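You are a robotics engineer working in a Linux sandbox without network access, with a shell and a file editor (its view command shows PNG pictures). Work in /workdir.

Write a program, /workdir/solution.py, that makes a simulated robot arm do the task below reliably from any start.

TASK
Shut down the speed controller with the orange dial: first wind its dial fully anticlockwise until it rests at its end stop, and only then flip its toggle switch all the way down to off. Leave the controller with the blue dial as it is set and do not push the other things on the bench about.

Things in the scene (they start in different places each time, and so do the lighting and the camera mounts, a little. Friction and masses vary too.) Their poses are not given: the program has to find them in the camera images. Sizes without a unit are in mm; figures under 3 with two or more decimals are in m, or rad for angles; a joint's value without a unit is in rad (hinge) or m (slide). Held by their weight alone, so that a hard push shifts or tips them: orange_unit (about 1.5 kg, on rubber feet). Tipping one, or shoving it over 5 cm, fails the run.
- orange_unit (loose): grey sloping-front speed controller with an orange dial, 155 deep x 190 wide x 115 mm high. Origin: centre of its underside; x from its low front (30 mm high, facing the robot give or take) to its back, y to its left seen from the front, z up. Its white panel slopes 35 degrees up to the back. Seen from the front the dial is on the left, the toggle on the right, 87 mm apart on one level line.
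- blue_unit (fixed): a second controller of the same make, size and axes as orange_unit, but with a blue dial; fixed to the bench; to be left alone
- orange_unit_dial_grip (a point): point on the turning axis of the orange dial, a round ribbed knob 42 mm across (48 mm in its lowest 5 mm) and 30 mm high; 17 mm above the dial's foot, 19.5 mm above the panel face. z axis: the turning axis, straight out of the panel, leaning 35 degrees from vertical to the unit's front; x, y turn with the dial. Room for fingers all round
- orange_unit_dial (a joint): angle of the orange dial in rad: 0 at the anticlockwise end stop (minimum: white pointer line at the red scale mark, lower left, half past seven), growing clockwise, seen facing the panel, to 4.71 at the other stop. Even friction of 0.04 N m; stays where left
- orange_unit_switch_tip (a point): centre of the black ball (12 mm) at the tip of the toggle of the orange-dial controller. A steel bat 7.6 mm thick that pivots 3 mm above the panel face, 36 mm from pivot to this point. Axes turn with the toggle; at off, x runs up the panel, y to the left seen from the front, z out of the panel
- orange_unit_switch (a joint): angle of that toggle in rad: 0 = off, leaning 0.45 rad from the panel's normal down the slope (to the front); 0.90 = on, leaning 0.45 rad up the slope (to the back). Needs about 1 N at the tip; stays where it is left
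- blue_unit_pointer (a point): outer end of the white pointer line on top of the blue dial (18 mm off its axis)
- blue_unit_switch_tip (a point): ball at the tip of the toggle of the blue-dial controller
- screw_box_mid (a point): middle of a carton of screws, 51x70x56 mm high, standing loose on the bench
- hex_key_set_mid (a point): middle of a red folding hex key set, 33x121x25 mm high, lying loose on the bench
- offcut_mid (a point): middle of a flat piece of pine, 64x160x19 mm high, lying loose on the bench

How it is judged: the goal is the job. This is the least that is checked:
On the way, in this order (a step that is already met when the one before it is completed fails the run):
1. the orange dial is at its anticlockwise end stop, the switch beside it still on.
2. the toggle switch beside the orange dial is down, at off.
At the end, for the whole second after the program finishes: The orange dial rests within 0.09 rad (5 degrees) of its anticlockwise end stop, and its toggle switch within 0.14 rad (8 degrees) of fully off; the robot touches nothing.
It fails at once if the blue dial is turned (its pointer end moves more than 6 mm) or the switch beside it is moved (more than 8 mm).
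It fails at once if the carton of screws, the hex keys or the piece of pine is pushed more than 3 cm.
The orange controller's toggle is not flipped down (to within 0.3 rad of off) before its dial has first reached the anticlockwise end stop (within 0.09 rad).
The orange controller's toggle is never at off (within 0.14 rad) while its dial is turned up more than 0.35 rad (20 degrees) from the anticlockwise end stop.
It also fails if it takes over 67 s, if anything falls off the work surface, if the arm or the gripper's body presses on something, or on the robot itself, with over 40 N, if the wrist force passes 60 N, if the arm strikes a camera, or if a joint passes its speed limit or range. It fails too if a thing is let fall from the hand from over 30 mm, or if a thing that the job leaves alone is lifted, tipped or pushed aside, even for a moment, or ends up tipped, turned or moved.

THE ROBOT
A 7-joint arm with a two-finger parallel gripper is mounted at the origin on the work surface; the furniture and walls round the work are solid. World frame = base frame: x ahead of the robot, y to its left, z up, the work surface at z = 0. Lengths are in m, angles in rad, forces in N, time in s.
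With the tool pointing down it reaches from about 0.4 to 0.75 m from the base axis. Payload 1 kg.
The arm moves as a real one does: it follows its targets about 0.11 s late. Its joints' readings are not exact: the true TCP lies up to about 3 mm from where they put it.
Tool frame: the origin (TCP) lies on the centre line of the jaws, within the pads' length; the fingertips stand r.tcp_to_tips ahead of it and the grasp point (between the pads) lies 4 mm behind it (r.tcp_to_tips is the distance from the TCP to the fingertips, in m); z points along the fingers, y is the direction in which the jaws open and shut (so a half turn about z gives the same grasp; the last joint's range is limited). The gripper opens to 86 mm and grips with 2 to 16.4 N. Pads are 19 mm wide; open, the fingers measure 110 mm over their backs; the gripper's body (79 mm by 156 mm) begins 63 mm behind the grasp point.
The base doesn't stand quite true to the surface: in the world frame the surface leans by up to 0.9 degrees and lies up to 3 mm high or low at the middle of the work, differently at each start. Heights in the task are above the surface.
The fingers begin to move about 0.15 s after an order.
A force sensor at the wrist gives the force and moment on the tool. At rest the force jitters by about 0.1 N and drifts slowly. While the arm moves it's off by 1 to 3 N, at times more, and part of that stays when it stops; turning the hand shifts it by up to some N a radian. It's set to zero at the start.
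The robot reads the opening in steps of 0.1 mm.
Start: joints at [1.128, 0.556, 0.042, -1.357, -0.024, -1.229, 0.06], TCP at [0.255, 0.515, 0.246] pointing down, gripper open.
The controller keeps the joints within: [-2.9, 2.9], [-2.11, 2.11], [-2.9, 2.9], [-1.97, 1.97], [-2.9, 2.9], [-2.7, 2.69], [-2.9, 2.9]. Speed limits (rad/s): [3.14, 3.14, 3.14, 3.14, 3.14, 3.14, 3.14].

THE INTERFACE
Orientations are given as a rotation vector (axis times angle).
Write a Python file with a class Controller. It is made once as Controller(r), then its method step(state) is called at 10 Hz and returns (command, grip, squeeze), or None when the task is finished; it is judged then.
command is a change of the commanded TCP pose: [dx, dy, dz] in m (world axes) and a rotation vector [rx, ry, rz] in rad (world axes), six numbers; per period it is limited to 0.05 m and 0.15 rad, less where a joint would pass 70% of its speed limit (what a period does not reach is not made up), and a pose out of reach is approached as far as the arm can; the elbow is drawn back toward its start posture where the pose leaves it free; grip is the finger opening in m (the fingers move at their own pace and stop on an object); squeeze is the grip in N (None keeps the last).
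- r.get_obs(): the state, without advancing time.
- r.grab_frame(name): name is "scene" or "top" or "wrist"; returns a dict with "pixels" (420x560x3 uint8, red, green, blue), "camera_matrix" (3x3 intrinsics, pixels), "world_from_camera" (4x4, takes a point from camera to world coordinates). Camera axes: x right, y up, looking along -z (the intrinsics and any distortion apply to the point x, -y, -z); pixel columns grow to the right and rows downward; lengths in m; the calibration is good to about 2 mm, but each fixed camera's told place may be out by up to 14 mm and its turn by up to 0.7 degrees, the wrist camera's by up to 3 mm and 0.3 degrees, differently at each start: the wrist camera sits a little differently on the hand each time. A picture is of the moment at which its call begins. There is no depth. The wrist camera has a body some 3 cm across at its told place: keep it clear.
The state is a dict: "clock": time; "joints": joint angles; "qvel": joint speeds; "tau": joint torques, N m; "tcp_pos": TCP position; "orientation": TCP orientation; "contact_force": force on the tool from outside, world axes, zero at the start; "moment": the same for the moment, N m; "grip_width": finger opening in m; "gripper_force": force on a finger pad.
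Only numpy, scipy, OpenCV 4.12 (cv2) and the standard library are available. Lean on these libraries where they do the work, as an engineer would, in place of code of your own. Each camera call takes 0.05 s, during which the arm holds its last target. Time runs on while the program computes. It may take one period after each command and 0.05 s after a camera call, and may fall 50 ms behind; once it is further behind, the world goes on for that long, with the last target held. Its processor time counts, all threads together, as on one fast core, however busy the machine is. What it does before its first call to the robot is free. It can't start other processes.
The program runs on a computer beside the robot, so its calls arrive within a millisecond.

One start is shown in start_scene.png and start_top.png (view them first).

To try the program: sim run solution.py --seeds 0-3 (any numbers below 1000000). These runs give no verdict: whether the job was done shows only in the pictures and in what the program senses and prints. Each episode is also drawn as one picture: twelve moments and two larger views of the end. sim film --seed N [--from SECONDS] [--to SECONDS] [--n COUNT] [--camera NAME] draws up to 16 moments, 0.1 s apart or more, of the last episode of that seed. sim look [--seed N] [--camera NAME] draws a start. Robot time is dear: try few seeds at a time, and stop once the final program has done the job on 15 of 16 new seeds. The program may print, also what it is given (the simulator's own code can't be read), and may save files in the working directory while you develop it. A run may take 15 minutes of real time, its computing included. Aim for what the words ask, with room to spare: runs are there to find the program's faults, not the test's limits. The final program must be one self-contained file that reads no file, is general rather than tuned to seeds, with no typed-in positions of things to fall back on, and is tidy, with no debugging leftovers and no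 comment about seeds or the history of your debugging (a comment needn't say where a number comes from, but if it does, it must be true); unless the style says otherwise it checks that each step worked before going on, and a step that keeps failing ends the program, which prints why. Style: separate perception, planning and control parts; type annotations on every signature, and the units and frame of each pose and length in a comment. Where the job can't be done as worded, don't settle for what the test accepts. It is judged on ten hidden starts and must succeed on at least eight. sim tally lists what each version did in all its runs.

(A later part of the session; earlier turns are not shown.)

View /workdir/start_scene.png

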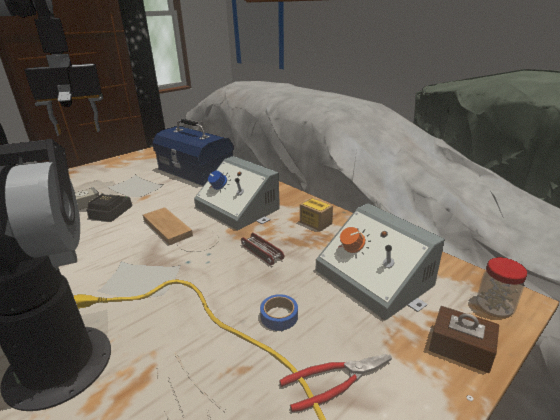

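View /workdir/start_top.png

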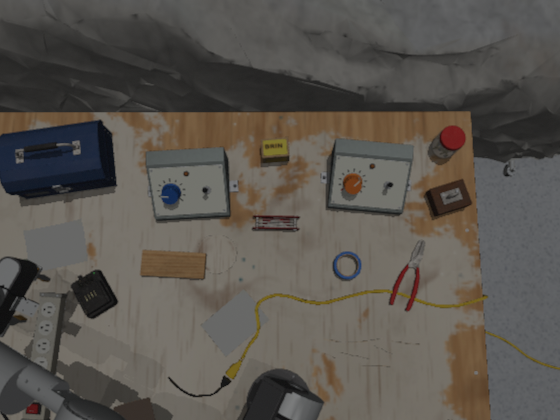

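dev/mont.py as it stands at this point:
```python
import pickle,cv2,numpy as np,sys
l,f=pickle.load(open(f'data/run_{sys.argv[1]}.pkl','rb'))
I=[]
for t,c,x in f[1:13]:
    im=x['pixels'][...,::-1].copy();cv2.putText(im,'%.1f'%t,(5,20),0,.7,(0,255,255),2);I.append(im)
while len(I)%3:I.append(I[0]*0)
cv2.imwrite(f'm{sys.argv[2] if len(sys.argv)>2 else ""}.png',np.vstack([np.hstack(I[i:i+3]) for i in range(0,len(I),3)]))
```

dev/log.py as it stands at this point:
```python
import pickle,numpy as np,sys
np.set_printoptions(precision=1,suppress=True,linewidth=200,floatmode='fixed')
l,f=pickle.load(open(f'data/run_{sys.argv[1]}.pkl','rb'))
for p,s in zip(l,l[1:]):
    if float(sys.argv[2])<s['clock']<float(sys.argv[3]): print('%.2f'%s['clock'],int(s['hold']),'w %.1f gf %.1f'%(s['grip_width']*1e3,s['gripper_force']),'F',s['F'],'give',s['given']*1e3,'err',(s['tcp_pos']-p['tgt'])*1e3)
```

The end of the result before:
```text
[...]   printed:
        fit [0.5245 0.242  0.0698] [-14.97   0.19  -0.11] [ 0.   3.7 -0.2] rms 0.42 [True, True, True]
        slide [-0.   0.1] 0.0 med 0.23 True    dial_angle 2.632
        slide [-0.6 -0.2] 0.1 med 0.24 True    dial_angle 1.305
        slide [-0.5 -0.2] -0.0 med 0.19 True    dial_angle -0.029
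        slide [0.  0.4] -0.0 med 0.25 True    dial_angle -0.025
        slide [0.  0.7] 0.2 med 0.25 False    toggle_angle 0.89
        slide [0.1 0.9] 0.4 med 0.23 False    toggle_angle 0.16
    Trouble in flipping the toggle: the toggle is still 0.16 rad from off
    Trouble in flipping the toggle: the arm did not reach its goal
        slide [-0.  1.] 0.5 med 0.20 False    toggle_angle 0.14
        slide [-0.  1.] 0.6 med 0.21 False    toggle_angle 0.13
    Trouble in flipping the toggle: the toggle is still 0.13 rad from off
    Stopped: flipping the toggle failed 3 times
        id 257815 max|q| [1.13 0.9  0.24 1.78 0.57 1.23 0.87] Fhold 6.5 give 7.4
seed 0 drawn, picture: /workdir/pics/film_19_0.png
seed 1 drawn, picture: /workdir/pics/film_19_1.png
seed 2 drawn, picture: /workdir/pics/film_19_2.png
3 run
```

```bash
cd /workdir; python3 dev/mont.py 278712 0; python3 dev/log.py 278712 8 13.5; echo; python3 dev/log.py 278712 18 34
```

View /workdir/m0.png

```text
8.05 1 w 64.0 gf 0.0 F [-0.1  0.3 -0.2] give [0.0 0.0 0.0] err [ 2.3 -1.8  1.7]
8.15 1 w 60.0 gf 0.0 F [-0.3 -0.1  0.0] give [0.0 0.0 0.0] err [ 2.6 -2.3  1.6]
8.25 1 w 44.3 gf 0.0 F [-0.1 -0.4  0.1] give [0.0 0.0 0.0] err [ 2.1 -2.4  0.9]
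8.35 1 w 41.9 gf 3.5 F [-0.1 -0.5  1.0] give [-0.0 -0.0  0.1] err [ 2.5 -1.7  1.0]
8.45 1 w 41.9 gf 3.5 F [ 0.3 -0.8  1.2] give [ 0.0 -0.1  0.2] err [ 2.5 -1.6  0.9]
8.55 1 w 41.9 gf 3.5 F [ 1.2 -1.2  0.9] give [ 0.2 -0.3  0.3] err [ 2.5 -1.5  0.8]
8.65 1 w 41.9 gf 3.5 F [ 1.6 -1.7  0.3] give [ 0.4 -0.5  0.3] err [ 2.3 -1.3  0.7]
8.75 1 w 41.9 gf 3.5 F [ 2.5 -1.0  0.5] give [ 0.8 -0.7  0.4] err [ 2.1 -1.0  0.7]
8.85 1 w 41.9 gf 3.5 F [ 1.9 -0.9  0.2] give [ 1.0 -0.8  0.4] err [ 1.8 -0.8  0.6]
8.95 1 w 41.9 gf 3.5 F [ 1.4 -1.6  0.7] give [ 1.2 -1.0  0.5] err [ 1.6 -0.5  0.6]
9.05 1 w 41.9 gf 3.5 F [ 1.7 -1.6  1.4] give [ 1.5 -1.2  0.7] err [ 1.5 -0.2  0.5]
9.15 1 w 41.9 gf 3.5 F [ 2.6 -0.9  1.6] give [ 1.9 -1.4  1.0] err [1.3 0.2 0.3]
9.25 1 w 41.9 gf 3.5 F [ 2.4 -0.6  1.3] give [ 2.2 -1.5  1.2] err [1.0 0.4 0.0]
9.35 1 w 41.9 gf 3.5 F [ 2.7 -0.2  0.7] give [ 2.6 -1.5  1.3] err [ 0.7  0.6 -0.1]
9.45 1 w 41.9 gf 3.5 F [2.1 0.3 0.9] give [ 2.9 -1.5  1.4] err [ 0.3  0.8 -0.2]
9.55 1 w 41.9 gf 3.5 F [2.0 0.6 0.2] give [ 3.2 -1.4  1.4] err [ 0.1  0.9 -0.4]
9.65 1 w 41.9 gf 3.5 F [1.8 0.5 0.5] give [ 3.4 -1.3  1.5] err [-0.1  0.9 -0.4]
9.75 1 w 41.9 gf 3.5 F [0.9 1.2 0.2] give [ 3.5 -1.2  1.5] err [-0.3  1.0 -0.5]
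9.85 1 w 41.9 gf 3.5 F [0.4 2.0 0.6] give [ 3.6 -0.9  1.6] err [-0.3  1.0 -0.5]
9.95 1 w 41.9 gf 3.5 F [-0.3  2.5 -0.2] give [ 3.5 -0.6  1.6] err [-0.3  0.8 -0.6]
10.05 1 w 41.9 gf 3.5 F [-0.6  3.2 -0.6] give [ 3.4 -0.1  1.5] err [-0.2  0.6 -0.6]
10.15 1 w 41.9 gf 3.5 F [-0.7  3.4 -0.9] give [3.3 0.5 1.3] err [-0.1  0.2 -0.5]
10.25 1 w 41.9 gf 3.5 F [-1.8  3.0 -0.6] give [3.0 1.0 1.2] err [ 0.0 -0.2 -0.4]
10.35 1 w 41.9 gf 3.5 F [-1.5  2.2 -0.9] give [2.8 1.3 1.1] err [ 0.3 -0.5 -0.3]
10.45 1 w 41.9 gf 3.5 F [-1.7  2.9 -1.2] give [2.5 1.8 0.9] err [ 0.6 -0.6 -0.2]
10.55 1 w 41.9 gf 3.5 F [-1.3  2.0 -0.7] give [2.3 2.1 0.8] err [ 0.8 -1.0 -0.1]
10.65 1 w 41.9 gf 3.5 F [-0.9  0.9 -0.4] give [2.3 2.1 0.8] err [ 1.0 -1.1 -0.0]
10.75 1 w 41.9 gf 3.5 F [-1.0 -0.1 -0.3] give [2.2 2.1 0.7] err [ 1.0 -1.0 -0.0]
10.85 1 w 41.9 gf 3.5 F [-0.7 -1.1 -0.7] give [2.1 2.0 0.7] err [ 1.1 -0.8 -0.1]
10.95 1 w 41.9 gf 3.5 F [ 0.0 -1.0 -0.8] give [2.1 1.9 0.6] err [ 1.1 -0.5 -0.0]
11.05 1 w 41.9 gf 3.5 F [ 0.2 -0.4 -0.7] give [2.1 1.9 0.6] err [ 1.1 -0.3 -0.0]
11.15 1 w 41.9 gf 3.5 F [-0.9 -0.4 -1.1] give [2.0 1.9 0.5] err [ 1.0 -0.2 -0.0]
11.25 1 w 41.9 gf 3.5 F [-0.6 -0.2 -0.9] give [2.0 1.8 0.4] err [1.1 0.0 0.0]
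11.35 1 w 41.9 gf 3.5 F [-1.4 -0.7 -1.5] give [1.8 1.7 0.2] err [1.1 0.2 0.0]
11.45 1 w 41.9 gf 3.5 F [-1.9 -1.7 -3.2] give [ 1.5  1.5 -0.3] err [1.2 0.4 0.2]
11.55 1 w 41.9 gf 3.5 F [-2.5 -1.0 -2.1] give [ 1.1  1.3 -0.7] err [1.8 1.2 0.7]
11.65 1 w 41.9 gf 3.5 F [-2.0 -0.4 -0.6] give [ 0.8  1.3 -0.7] err [2.3 1.6 1.0]
11.75 1 w 41.9 gf 3.5 F [-1.2 -0.4 -0.7] give [ 0.7  1.2 -0.8] err [2.4 1.8 1.0]
11.85 1 w 41.9 gf 3.5 F [-0.7  0.7 -0.7] give [ 0.6  1.3 -0.9] err [2.4 2.0 1.0]
11.95 1 w 41.9 gf 3.5 F [ 1.1  1.8 -1.1] give [ 0.8  1.5 -1.0] err [2.3 2.0 1.0]
12.05 0 w 41.9 gf 3.5 F [ 0.5  2.7 -0.7] give [ 0.8  1.5 -1.0] err [2.1 1.8 1.1]
12.15 0 w 41.9 gf 3.5 F [0.9 3.2 0.5] give [ 0.8  1.5 -1.0] err [2.1 1.8 1.0]
12.25 0 w 45.9 gf 0.0 F [-0.7 -0.4  0.7] give [ 0.8  1.5 -1.0] err [ 1.2 -1.5  1.7]
12.35 0 w 60.0 gf 0.0 F [ 0.7 -0.7  0.2] give [ 0.8  1.5 -1.0] err [ 2.6 -6.0  1.8]
12.45 0 w 63.6 gf 0.0 F [-0.5 -0.2  0.5] give [ 0.8  1.5 -1.0] err [ 1.3 -4.1  0.7]
12.55 0 w 64.0 gf 0.0 F [ 0.1 -0.2  0.3] give [ 0.8  1.5 -1.0] err [-0.1 -2.7 -0.3]
12.65 0 w 64.0 gf 0.0 F [-0.0 -0.8  0.3] give [ 0.6  1.2 -0.8] err [-0.3 -3.3 -0.3]
12.80 0 w 64.0 gf 0.0 F [-0.0 -0.2  0.2] give [ 0.5  1.0 -0.7] err [ 0.4 -1.0 -0.3]
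12.90 0 w 64.0 gf 0.0 F [ 0.0 -0.8  0.1] give [ 0.4  0.8 -0.5] err [ 0.2 -0.4 -0.7]
13.00 0 w 64.0 gf 0.0 F [-0.0 -0.9  0.4] give [ 0.3  0.6 -0.4] err [-1.1  1.8 -2.4]
13.10 0 w 64.0 gf 0.0 F [-0.1  0.3 -0.7] give [ 0.3  0.5 -0.3] err [-2.1  1.8 -4.9]
13.20 0 w 64.0 gf 0.0 F [-0.0 -0.6  0.6] give [ 0.2  0.4 -0.3] err [-1.1  0.3 -4.3]
13.30 0 w 64.0 gf 0.0 F [ 0.5 -0.4 -0.4] give [ 0.2  0.3 -0.2] err [-1.3  0.3 -4.3]
13.40 0 w 64.0 gf 0.0 F [ 0.2 -0.3 -0.0] give [ 0.1  0.3 -0.2] err [-1.0 -0.4 -4.1]

18.10 1 w 41.9 gf 3.5 F [-0.9 -0.4 -0.6] give [2.0 3.1 1.9] err [ 1.4 -1.1  0.1]
18.20 1 w 41.9 gf 3.5 F [-0.6 -1.2 -1.2] give [1.9 3.0 1.7] err [ 1.4 -0.9  0.1]
18.30 1 w 41.9 gf 3.5 F [ 0.4 -0.6 -0.6] give [1.9 2.9 1.7] err [ 1.4 -0.6  0.1]
18.40 1 w 41.9 gf 3.5 F [ 0.0 -0.2 -0.6] give [1.9 2.9 1.7] err [ 1.3 -0.4  0.1]
18.50 1 w 41.9 gf 3.5 F [-0.3 -0.6 -1.2] give [1.9 2.9 1.6] err [ 1.3 -0.2  0.0]
18.60 1 w 41.9 gf 3.5 F [-1.0 -0.4 -2.0] give [1.7 2.8 1.3] err [1.2 0.0 0.1]
18.70 1 w 41.9 gf 3.5 F [-1.3 -1.8 -3.1] give [1.5 2.5 0.8] err [1.3 0.2 0.3]
18.80 1 w 41.9 gf 3.5 F [-2.4 -0.9 -2.2] give [1.1 2.4 0.4] err [1.5 0.7 0.7]
18.90 1 w 41.9 gf 3.5 F [-1.2 -0.1 -1.4] give [1.0 2.4 0.2] err [2.3 1.7 1.1]
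19.00 1 w 41.9 gf 3.5 F [-0.3  0.6 -0.9] give [1.0 2.4 0.2] err [2.7 2.6 1.4]
19.10 1 w 41.8 gf 3.5 F [ 0.9  2.3 -0.5] give [1.1 2.8 0.1] err [2.9 3.2 1.5]
19.20 1 w 41.9 gf 3.5 F [0.4 3.2 0.7] give [1.2 3.3 0.2] err [2.3 2.4 1.3]
19.30 0 w 41.9 gf 3.5 F [0.3 3.6 1.0] give [1.2 3.3 0.2] err [1.9 1.6 1.0]
19.40 0 w 41.9 gf 3.5 F [0.0 4.1 1.1] give [1.2 3.3 0.2] err [1.8 1.4 0.9]
19.50 0 w 45.8 gf 0.0 F [-0.8 -1.1  0.8] give [1.2 3.3 0.2] err [ 0.7 -2.3  1.4]
19.60 0 w 60.0 gf 0.0 F [ 1.0 -0.9  0.2] give [1.2 3.3 0.2] err [ 2.3 -7.0  1.5]
19.70 0 w 63.6 gf 0.0 F [ 0.3 -0.5  0.0] give [1.2 3.3 0.2] err [ 0.9 -4.6  0.4]
19.80 0 w 64.0 gf 0.0 F [-0.0 -0.2  0.3] give [1.2 3.3 0.2] err [-0.5 -3.1 -0.6]
19.90 0 w 64.0 gf 0.0 F [-0.3 -0.9  0.3] give [0.0 0.0 0.0] err [-0.1 -3.2 -0.3]
20.05 0 w 64.0 gf 0.0 F [ 0.0 -0.5  0.1] give [0.0 0.0 0.0] err [ 1.3 -1.5 -1.1]
20.15 0 w 64.0 gf 0.0 F [ 0.3 -0.8  0.6] give [0.0 0.0 0.0] err [ 3.1 -1.7 -4.0]
20.25 0 w 64.0 gf 0.0 F [ 0.1 -0.8 -0.5] give [0.0 0.0 0.0] err [ 5.0 -0.8 -8.4]
20.35 0 w 64.0 gf 0.0 F [-0.2 -0.6  0.1] give [0.0 0.0 0.0] err [ 6.3  0.7 -8.1]
20.45 0 w 64.0 gf 0.0 F [-0.2 -0.2  0.2] give [0.0 0.0 0.0] err [ 6.0  0.4 -5.9]
20.55 0 w 64.0 gf 0.0 F [-0.1 -0.8  0.3] give [0.0 0.0 0.0] err [ 4.5  0.1 -3.7]
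20.65 0 w 64.0 gf 0.0 F [ 0.1 -0.8  0.2] give [0.0 0.0 0.0] err [ 2.7  0.3 -1.2]
20.75 0 w 64.0 gf 0.0 F [-0.2 -0.6  0.2] give [0.0 0.0 0.0] err [1.6 0.1 0.2]
20.85 0 w 64.0 gf 0.0 F [ 0.1 -0.7  0.4] give [0.0 0.0 0.0] err [ 1.2 -0.5  0.3]
20.95 0 w 64.0 gf 0.0 F [ 0.0 -0.5  0.4] give [0.0 0.0 0.0] err [ 1.2 -0.8  0.9]
21.05 0 w 64.0 gf 0.0 F [-0.1 -0.5  0.2] give [0.0 0.0 0.0] err [ 0.7 -1.1  1.0]
21.15 0 w 64.0 gf 0.0 F [ 0.3 -0.3  0.5] give [0.0 0.0 0.0] err [ 0.7 -0.7  0.3]
21.25 0 w 64.0 gf 0.0 F [ 0.8 -0.9  0.5] give [0.0 0.0 0.0] err [-0.6  0.7 -3.8]
21.35 0 w 64.0 gf 0.0 F [-0.3 -0.1  0.1] give [0.0 0.0 0.0] err [-1.2  4.1 -7.2]
21.45 0 w 64.0 gf 0.0 F [-0.0 -0.6  0.2] give [0.0 0.0 0.0] err [ 0.9  3.9 -7.2]
21.55 0 w 64.0 gf 0.0 F [-1.1  0.5  0.3] give [0.0 0.0 0.0] err [ 1.4  4.0 -8.3]
21.65 0 w 64.0 gf 0.0 F [-0.0  1.0  0.1] give [0.0 0.0 0.0] err [ 1.8  3.9 -8.5]
21.75 0 w 64.0 gf 0.0 F [0.2 0.8 0.2] give [0.0 0.0 0.0] err [ 3.3  4.8 -7.7]
21.85 0 w 64.0 gf 0.0 F [ 1.3 -0.3  1.7] give [0.0 0.0 0.0] err [ 4.3  6.2 -6.4]
21.95 0 w 64.0 gf 0.0 F [0.3 0.3 0.5] give [0.0 0.0 0.0] err [ 4.1  5.0 -5.7]
22.05 0 w 64.0 gf 0.0 F [-0.2 -0.6  0.5] give [0.0 0.0 0.0] err [ 4.0  3.6 -4.2]
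22.15 0 w 64.0 gf 0.0 F [-0.1 -0.3 -0.3] give [0.0 0.0 0.0] err [ 3.3  2.5 -2.5]
22.25 0 w 64.0 gf 0.0 F [-0.9 -0.7  0.6] give [0.0 0.0 0.0] err [ 2.5  1.2 -0.7]
22.35 0 w 64.0 gf 0.0 F [-0.5  0.3  0.1] give [0.0 0.0 0.0] err [ 1.8 -0.4  1.2]
22.45 0 w 64.0 gf 0.0 F [-0.1 -0.1  0.3] give [0.0 0.0 0.0] err [ 1.9 -3.0  2.0]
22.55 0 w 64.0 gf 0.0 F [-0.0 -0.4 -0.2] give [0.0 0.0 0.0] err [ 1.7 -2.7  1.2]
22.65 0 w 64.0 gf 0.0 F [-0.5 -0.0  0.2] give [0.0 0.0 0.0] err [ 0.6 -0.0  0.2]
22.75 0 w 64.0 gf 0.0 F [-0.1 -0.1  0.1] give [0.0 0.0 0.0] err [ 0.7 -0.2  0.1]
22.90 0 w 64.0 gf 0.0 F [-0.0  0.0  0.2] give [0.0 0.0 0.0] err [ 1.0 -0.5  0.3]
23.00 0 w 64.0 gf 0.0 F [-0.1 -0.1  0.1] give [0.0 0.0 0.0] err [ 1.0 -0.6  0.2]
23.10 0 w 64.0 gf 0.0 F [-0.1 -0.0  0.2] give [0.0 0.0 0.0] err [ 1.1 -0.8  0.3]
23.20 0 w 64.0 gf 0.0 F [-0.2 -0.0  0.1] give [0.0 0.0 0.0] err [ 1.1 -0.6  0.3]
23.30 0 w 64.0 gf 0.0 F [-0.1 -0.0  0.2] give [0.0 0.0 0.0] err [ 1.1 -0.6  0.3]
23.40 0 w 64.0 gf 0.0 F [-0.1 -0.1  0.2] give [0.0 0.0 0.0] err [ 1.1 -0.6  0.3]
23.50 0 w 64.0 gf 0.0 F [-0.0 -0.1  0.1] give [0.0 0.0 0.0] err [ 1.1 -0.6  0.3]
23.60 0 w 64.0 gf 0.0 F [-0.1 -0.0  0.2] give [0.0 0.0 0.0] err [ 1.1 -0.6  0.3]
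23.75 0 w 64.0 gf 0.0 F [-0.5  0.3  0.3] give [0.0 0.0 0.0] err [-0.5  2.9  2.4]
23.85 0 w 60.0 gf 0.0 F [-0.1  1.0  0.4] give [0.0 0.0 0.0] err [-3.4  9.8  7.2]
23.95 0 w 44.3 gf 0.0 F [ 0.8 -0.1  0.8] give [0.0 0.0 0.0] err [-4.1 13.9 13.0]
24.05 0 w 37.0 gf 0.0 F [-1.0  0.8 -0.3] give [0.0 0.0 0.0] err [-4.3 13.3 12.0]
24.15 0 w 36.2 gf 0.0 F [-0.3  0.1  0.3] give [0.0 0.0 0.0] err [-3.1  9.2  8.2]
24.25 0 w 36.0 gf 0.0 F [ 0.9 -0.4  0.0] give [0.0 0.0 0.0] err [-0.6  2.4  3.5]
24.35 0 w 36.0 gf 0.0 F [ 0.1 -0.7  0.3] give [0.0 0.0 0.0] err [ 1.0 -1.4  0.7]
24.45 0 w 36.0 gf 0.0 F [-0.5 -0.4  0.5] give [0.0 0.0 0.0] err [ 1.2 -0.3  0.4]
24.55 0 w 36.0 gf 0.0 F [-0.2  0.0  0.2] give [0.0 0.0 0.0] err [ 0.9  0.3 -0.1]
24.65 0 w 36.0 gf 0.0 F [-0.3  0.1  0.4] give [0.0 0.0 0.0] err [ 0.9 -0.0 -0.4]
24.75 0 w 36.0 gf 0.0 F [-0.5 -0.0  0.2] give [0.0 0.0 0.0] err [ 0.9 -0.1  1.2]
24.85 0 w 36.0 gf 0.0 F [-0.1 -0.1  0.2] give [0.0 0.0 0.0] err [ 1.4 -0.1  5.7]
24.95 0 w 36.0 gf 0.0 F [0.1 0.0 0.5] give [0.0 0.0 0.0] err [ 2.1 -0.1  9.4]
25.05 0 w 36.0 gf 0.0 F [-0.1 -0.2 -0.1] give [0.0 0.0 0.0] err [ 1.2 -0.3  8.8]
25.15 0 w 36.0 gf 0.0 F [-0.3 -0.5  0.1] give [0.0 0.0 0.0] err [ 0.9 -0.5  6.4]
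25.25 0 w 36.0 gf 0.0 F [ 0.4 -1.0  0.1] give [0.0 0.0 0.0] err [ 0.7 -0.6  2.6]
25.35 0 w 36.0 gf 0.0 F [-0.5 -0.1  0.1] give [0.0 0.0 0.0] err [ 0.9 -0.6  0.4]
25.45 0 w 36.0 gf 0.0 F [-0.0 -0.1  0.3] give [0.0 0.0 0.0] err [ 1.3 -0.6  0.3]
25.55 0 w 36.0 gf 0.0 F [-0.1 -0.3  0.2] give [0.0 0.0 0.0] err [ 1.1 -0.6 -0.1]
25.65 1 w 36.0 gf 0.0 F [0.0 0.0 0.1] give [0.0 0.0 0.0] err [ 1.1 -0.6 -0.2]
25.75 1 w 36.0 gf 0.0 F [-0.2  0.0  0.3] give [0.0 0.0 0.0] err [ 0.9 -0.6 -0.5]
25.85 1 w 32.1 gf 0.0 F [-0.1 -0.0  0.2] give [0.0 0.0 0.0] err [ 0.9 -0.6 -0.7]
25.95 1 w 16.3 gf 0.0 F [-0.0  0.1  0.3] give [0.0 0.0 0.0] err [ 0.8 -0.7 -0.9]
26.05 1 w 11.8 gf 3.0 F [-0.6 -0.3  1.8] give [0.0 0.0 0.0] err [ 0.6 -1.3 -1.0]
26.15 1 w 11.8 gf 3.0 F [-0.6 -0.5  2.2] give [0.0 0.0 0.0] err [ 0.6 -1.2 -1.0]
26.25 1 w 11.8 gf 3.0 F [-0.9 -0.6  3.1] give [-0.1 -0.1  0.5] err [ 0.6 -1.2 -1.1]
26.35 1 w 11.8 gf 3.0 F [-0.4 -0.9  0.7] give [-0.2 -0.2  0.6] err [ 1.0 -1.2 -1.4]
26.45 1 w 11.8 gf 3.0 F [ 0.6 -1.2 -2.3] give [-0.1 -0.4  0.2] err [ 1.6 -1.3 -1.2]
26.55 1 w 11.8 gf 3.0 F [ 1.8 -1.4 -4.5] give [ 0.2 -0.6 -0.5] err [ 2.5 -1.4 -0.6]
26.65 1 w 11.8 gf 3.0 F [ 2.0 -1.0 -4.8] give [ 0.6 -0.8 -1.4] err [ 2.8 -1.4  0.4]
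26.75 1 w 11.8 gf 3.0 F [ 1.9 -0.8 -3.4] give [ 0.9 -0.9 -1.9] err [ 3.5 -1.6  1.5]
26.85 1 w 11.8 gf 3.0 F [ 1.0  0.1 -0.6] give [ 1.0 -0.9 -2.0] err [ 4.3 -1.9  2.4]
26.95 1 w 11.8 gf 3.0 F [0.9 0.1 1.4] give [ 1.1 -0.9 -1.8] err [ 4.8 -2.1  2.8]
27.05 1 w 11.8 gf 3.0 F [ 0.5 -0.3  2.0] give [ 1.1 -0.9 -1.6] err [ 4.1 -1.9  2.5]
27.15 1 w 11.8 gf 3.0 F [ 0.6 -0.7  1.7] give [ 1.2 -1.0 -1.3] err [ 3.6 -1.7  2.1]
27.25 1 w 11.8 gf 3.0 F [ 0.6 -1.0  0.9] give [ 1.3 -1.1 -1.2] err [ 3.3 -1.5  1.9]
27.35 1 w 11.8 gf 3.0 F [ 0.6 -1.0  0.6] give [ 1.3 -1.2 -1.2] err [ 3.1 -1.4  2.1]
27.45 1 w 11.8 gf 3.0 F [ 0.7 -1.4  1.1] give [ 1.4 -1.4 -1.1] err [ 2.9 -1.2  2.2]
27.55 1 w 11.8 gf 3.0 F [ 0.7 -1.4  0.4] give [ 1.5 -1.6 -1.0] err [ 2.8 -1.1  2.5]
27.65 1 w 11.8 gf 3.0 F [ 0.6 -2.1  0.4] give [ 1.6 -1.8 -0.9] err [ 2.8 -0.9  3.0]
27.75 1 w 11.8 gf 3.0 F [ 0.8 -2.6  0.3] give [ 1.7 -2.2 -0.9] err [ 2.7 -0.6  3.5]
27.85 1 w 11.8 gf 3.0 F [ 0.6 -2.7  0.2] give [ 1.8 -2.6 -0.9] err [ 2.6 -0.2  4.0]
27.95 1 w 11.8 gf 3.0 F [ 0.6 -2.8  0.6] give [ 1.9 -3.0 -0.8] err [2.5 0.2 4.4]
28.05 1 w 11.8 gf 3.0 F [ 0.0 -1.8  3.8] give [ 1.9 -3.3 -0.1] err [1.7 0.8 3.3]
28.15 1 w 11.8 gf 3.0 F [-0.6 -1.6  4.8] give [ 1.8 -3.6  0.7] err [1.8 1.1 2.7]
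28.25 1 w 11.8 gf 3.0 F [-0.5 -1.4  4.6] give [ 1.8 -3.6  0.7] err [1.7 1.4 1.3]
28.35 1 w 11.8 gf 3.0 F [-0.3 -1.2  5.1] give [ 1.8 -3.6  0.7] err [1.7 1.4 1.3]
28.45 0 w 11.8 gf 3.0 F [-0.2 -1.1  5.2] give [ 1.8 -3.6  0.7] err [1.7 1.4 1.3]
28.55 0 w 11.8 gf 3.0 F [-0.0 -1.2  5.1] give [ 1.8 -3.6  0.7] err [1.7 1.4 1.3]
28.65 0 w 15.8 gf 0.0 F [0.3 0.1 0.1] give [ 1.8 -3.6  0.7] err [0.8 1.9 0.2]
28.75 0 w 30.8 gf 0.0 F [-0.5  0.1  0.3] give [ 1.8 -3.6  0.7] err [ 0.0  1.9 -0.1]
28.85 0 w 35.3 gf 0.0 F [-0.5 -0.3 -0.4] give [ 1.8 -3.6  0.7] err [-0.2  1.3 -0.4]
28.95 0 w 35.9 gf 0.0 F [0.2 0.5 0.3] give [ 1.8 -3.6  0.7] err [ 0.3  2.0 -0.0]
29.05 0 w 36.0 gf 0.0 F [-0.0 -0.0 -0.2] give [0.0 0.0 0.0] err [ 0.1  1.2 -0.3]
29.15 0 w 36.0 gf 0.0 F [ 0.2 -0.1  0.0] give [0.0 0.0 0.0] err [ 0.4  1.0 -1.7]
29.25 0 w 36.0 gf 0.0 F [-0.2 -0.2 -0.1] give [0.0 0.0 0.0] err [-0.7 -0.9 -6.5]
29.35 0 w 36.0 gf 0.0 F [-0.6  0.1 -0.4] give [0.0 0.0 0.0] err [ -3.6  -2.4 -12.0]
29.45 0 w 36.0 gf 0.0 F [0.1 0.1 0.2] give [0.0 0.0 0.0] err [ -1.5  -2.6 -11.2]
29.55 0 w 36.0 gf 0.0 F [-0.1  0.8 -0.5] give [0.0 0.0 0.0] err [ 0.2 -2.4 -8.6]
29.65 0 w 36.0 gf 0.0 F [-0.0  0.3 -0.7] give [0.0 0.0 0.0] err [ 1.0 -2.7 -5.6]
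29.75 0 w 36.0 gf 0.0 F [-0.1  0.7  0.4] give [0.0 0.0 0.0] err [ 1.5 -2.6 -2.0]
29.85 0 w 36.0 gf 0.0 F [ 0.1  0.4 -0.2] give [0.0 0.0 0.0] err [ 1.6 -2.7  0.1]
29.95 0 w 36.0 gf 0.0 F [-0.1  0.3 -0.3] give [0.0 0.0 0.0] err [ 1.4 -2.8  0.2]
30.05 0 w 36.0 gf 0.0 F [ 0.0  0.3 -0.2] give [0.0 0.0 0.0] err [ 1.4 -2.9  0.2]
30.15 0 w 36.0 gf 0.0 F [-0.2  0.1 -0.1] give [0.0 0.0 0.0] err [ 1.4 -3.0  0.2]
30.25 0 w 36.0 gf 0.0 F [-0.1 -0.0 -0.7] give [0.0 0.0 0.0] err [ 1.0 -5.0 -3.0]
30.35 0 w 40.0 gf 0.0 F [ 0.2 -0.4 -1.5] give [0.0 0.0 0.0] err [ 0.4 -9.7 -8.9]
30.45 0 w 55.8 gf 0.0 F [-0.2 -0.5 -1.0] give [0.0 0.0 0.0] err [  0.8 -12.9 -12.6]
30.55 0 w 73.6 gf 0.0 F [-0.0 -0.6 -0.1] give [0.0 0.0 0.0] err [  1.4 -12.2 -12.8]
30.65 0 w 84.0 gf 0.0 F [-0.6  0.0 -0.3] give [0.0 0.0 0.0] err [ 1.7 -9.0 -9.6]
30.75 0 w 85.4 gf 0.0 F [-1.0  1.1  0.4] give [0.0 0.0 0.0] err [ 1.7 -3.2 -3.5]
30.85 0 w 85.5 gf 0.0 F [0.1 0.6 0.3] give [0.0 0.0 0.0] err [ 1.3 -0.0  0.1]
30.95 0 w 85.5 gf 0.0 F [-0.2 -0.2  0.3] give [0.0 0.0 0.0] err [ 0.9 -0.9  0.1]
31.05 0 w 85.5 gf 0.0 F [ 0.0  0.1 -0.2] give [0.0 0.0 0.0] err [ 0.8 -0.3  0.3]
31.15 0 w 85.5 gf 0.0 F [-0.1 -0.0 -0.1] give [0.0 0.0 0.0] err [ 0.6 -0.1  0.1]
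31.30 0 w 85.5 gf 0.0 F [ 0.0  0.2 -0.2] give [0.0 0.0 0.0] err [0.6 0.2 0.1]
31.40 0 w 81.7 gf 0.0 F [ 0.1 -0.0 -0.1] give [0.0 0.0 0.0] err [0.6 0.3 0.2]
31.50 0 w 67.7 gf 0.0 F [-0.0  0.1 -0.2] give [0.0 0.0 0.0] err [0.6 0.4 0.0]
31.60 0 w 64.4 gf 0.0 F [-0.0  0.0 -0.1] give [0.0 0.0 0.0] err [0.6 0.6 0.1]
31.70 0 w 64.1 gf 0.0 F [ 0.1  0.1 -0.2] give [0.0 0.0 0.0] err [0.8 0.1 0.0]
31.80 0 w 64.0 gf 0.0 F [ 0.1 -0.0 -0.0] give [0.0 0.0 0.0] err [ 1.0 -0.2  0.1]
31.90 0 w 64.0 gf 0.0 F [ 0.1  0.1 -0.6] give [0.0 0.0 0.0] err [ 0.9 -0.4 -3.0]
32.00 0 w 64.0 gf 0.0 F [-0.1  0.1 -0.8] give [0.0 0.0 0.0] err [ 0.3 -0.8 -8.7]
32.10 0 w 64.0 gf 0.0 F [-0.3  0.2 -0.6] give [0.0 0.0 0.0] err [  0.4  -0.8 -12.4]
32.20 0 w 64.0 gf 0.0 F [-0.0  0.0 -0.4] give [0.0 0.0 0.0] err [  1.0  -0.5 -12.4]
32.30 0 w 64.0 gf 0.0 F [ 0.6 -0.1 -0.4] give [0.0 0.0 0.0] err [ 1.4 -0.4 -9.1]
32.40 0 w 64.0 gf 0.0 F [0.1 0.4 0.4] give [0.0 0.0 0.0] err [ 1.7 -0.3 -3.2]
32.50 0 w 64.0 gf 0.0 F [-0.1  0.5  0.2] give [0.0 0.0 0.0] err [ 1.5 -0.4  0.3]
32.60 0 w 64.0 gf 0.0 F [-0.1 -0.3 -0.2] give [0.0 0.0 0.0] err [ 1.0 -0.6  0.2]
32.70 0 w 64.0 gf 0.0 F [ 0.1 -0.0  0.1] give [0.0 0.0 0.0] err [ 1.1 -0.6  0.4]
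32.80 0 w 64.0 gf 0.0 F [-0.1  0.0 -0.1] give [0.0 0.0 0.0] err [ 0.9 -0.6  0.2]
32.90 0 w 64.0 gf 0.0 F [-0.6 -0.2  0.3] give [0.0 0.0 0.0] err [ 1.3 -0.5  7.6]
33.00 0 w 64.0 gf 0.0 F [0.1 0.1 2.0] give [0.0 0.0 0.0] err [ 5.6  1.3 23.4]
33.10 0 w 64.0 gf 0.0 F [0.1 1.1 0.5] give [0.0 0.0 0.0] err [ 5.1  1.6 25.4]
33.20 0 w 64.0 gf 0.0 F [ 0.7  0.6 -0.8] give [0.0 0.0 0.0] err [ 3.3  1.9 15.1]
33.30 0 w 64.0 gf 0.0 F [ 0.5  0.7 -0.3] give [0.0 0.0 0.0] err [2.4 2.5 5.7]
33.40 0 w 64.0 gf 0.0 F [0.0 0.5 0.1] give [0.0 0.0 0.0] err [2.1 2.3 3.1]
33.50 0 w 64.0 gf 0.0 F [0.1 0.5 0.2] give [0.0 0.0 0.0] err [2.3 1.1 2.6]
33.60 0 w 64.0 gf 0.0 F [ 0.3  0.1 -0.2] give [0.0 0.0 0.0] err [1.8 0.3 1.6]
33.75 0 w 64.0 gf 0.0 F [ 0.2  0.4 -0.1] give [0.0 0.0 0.0] err [1.3 2.9 3.7]
33.85 0 w 60.0 gf 0.0 F [0.7 0.1 1.0] give [0.0 0.0 0.0] err [0.9 8.8 8.9]
33.95 0 w 44.3 gf 0.0 F [0.1 0.3 1.3] give [0.0 0.0 0.0] err [ 0.6 12.0 12.2]
```

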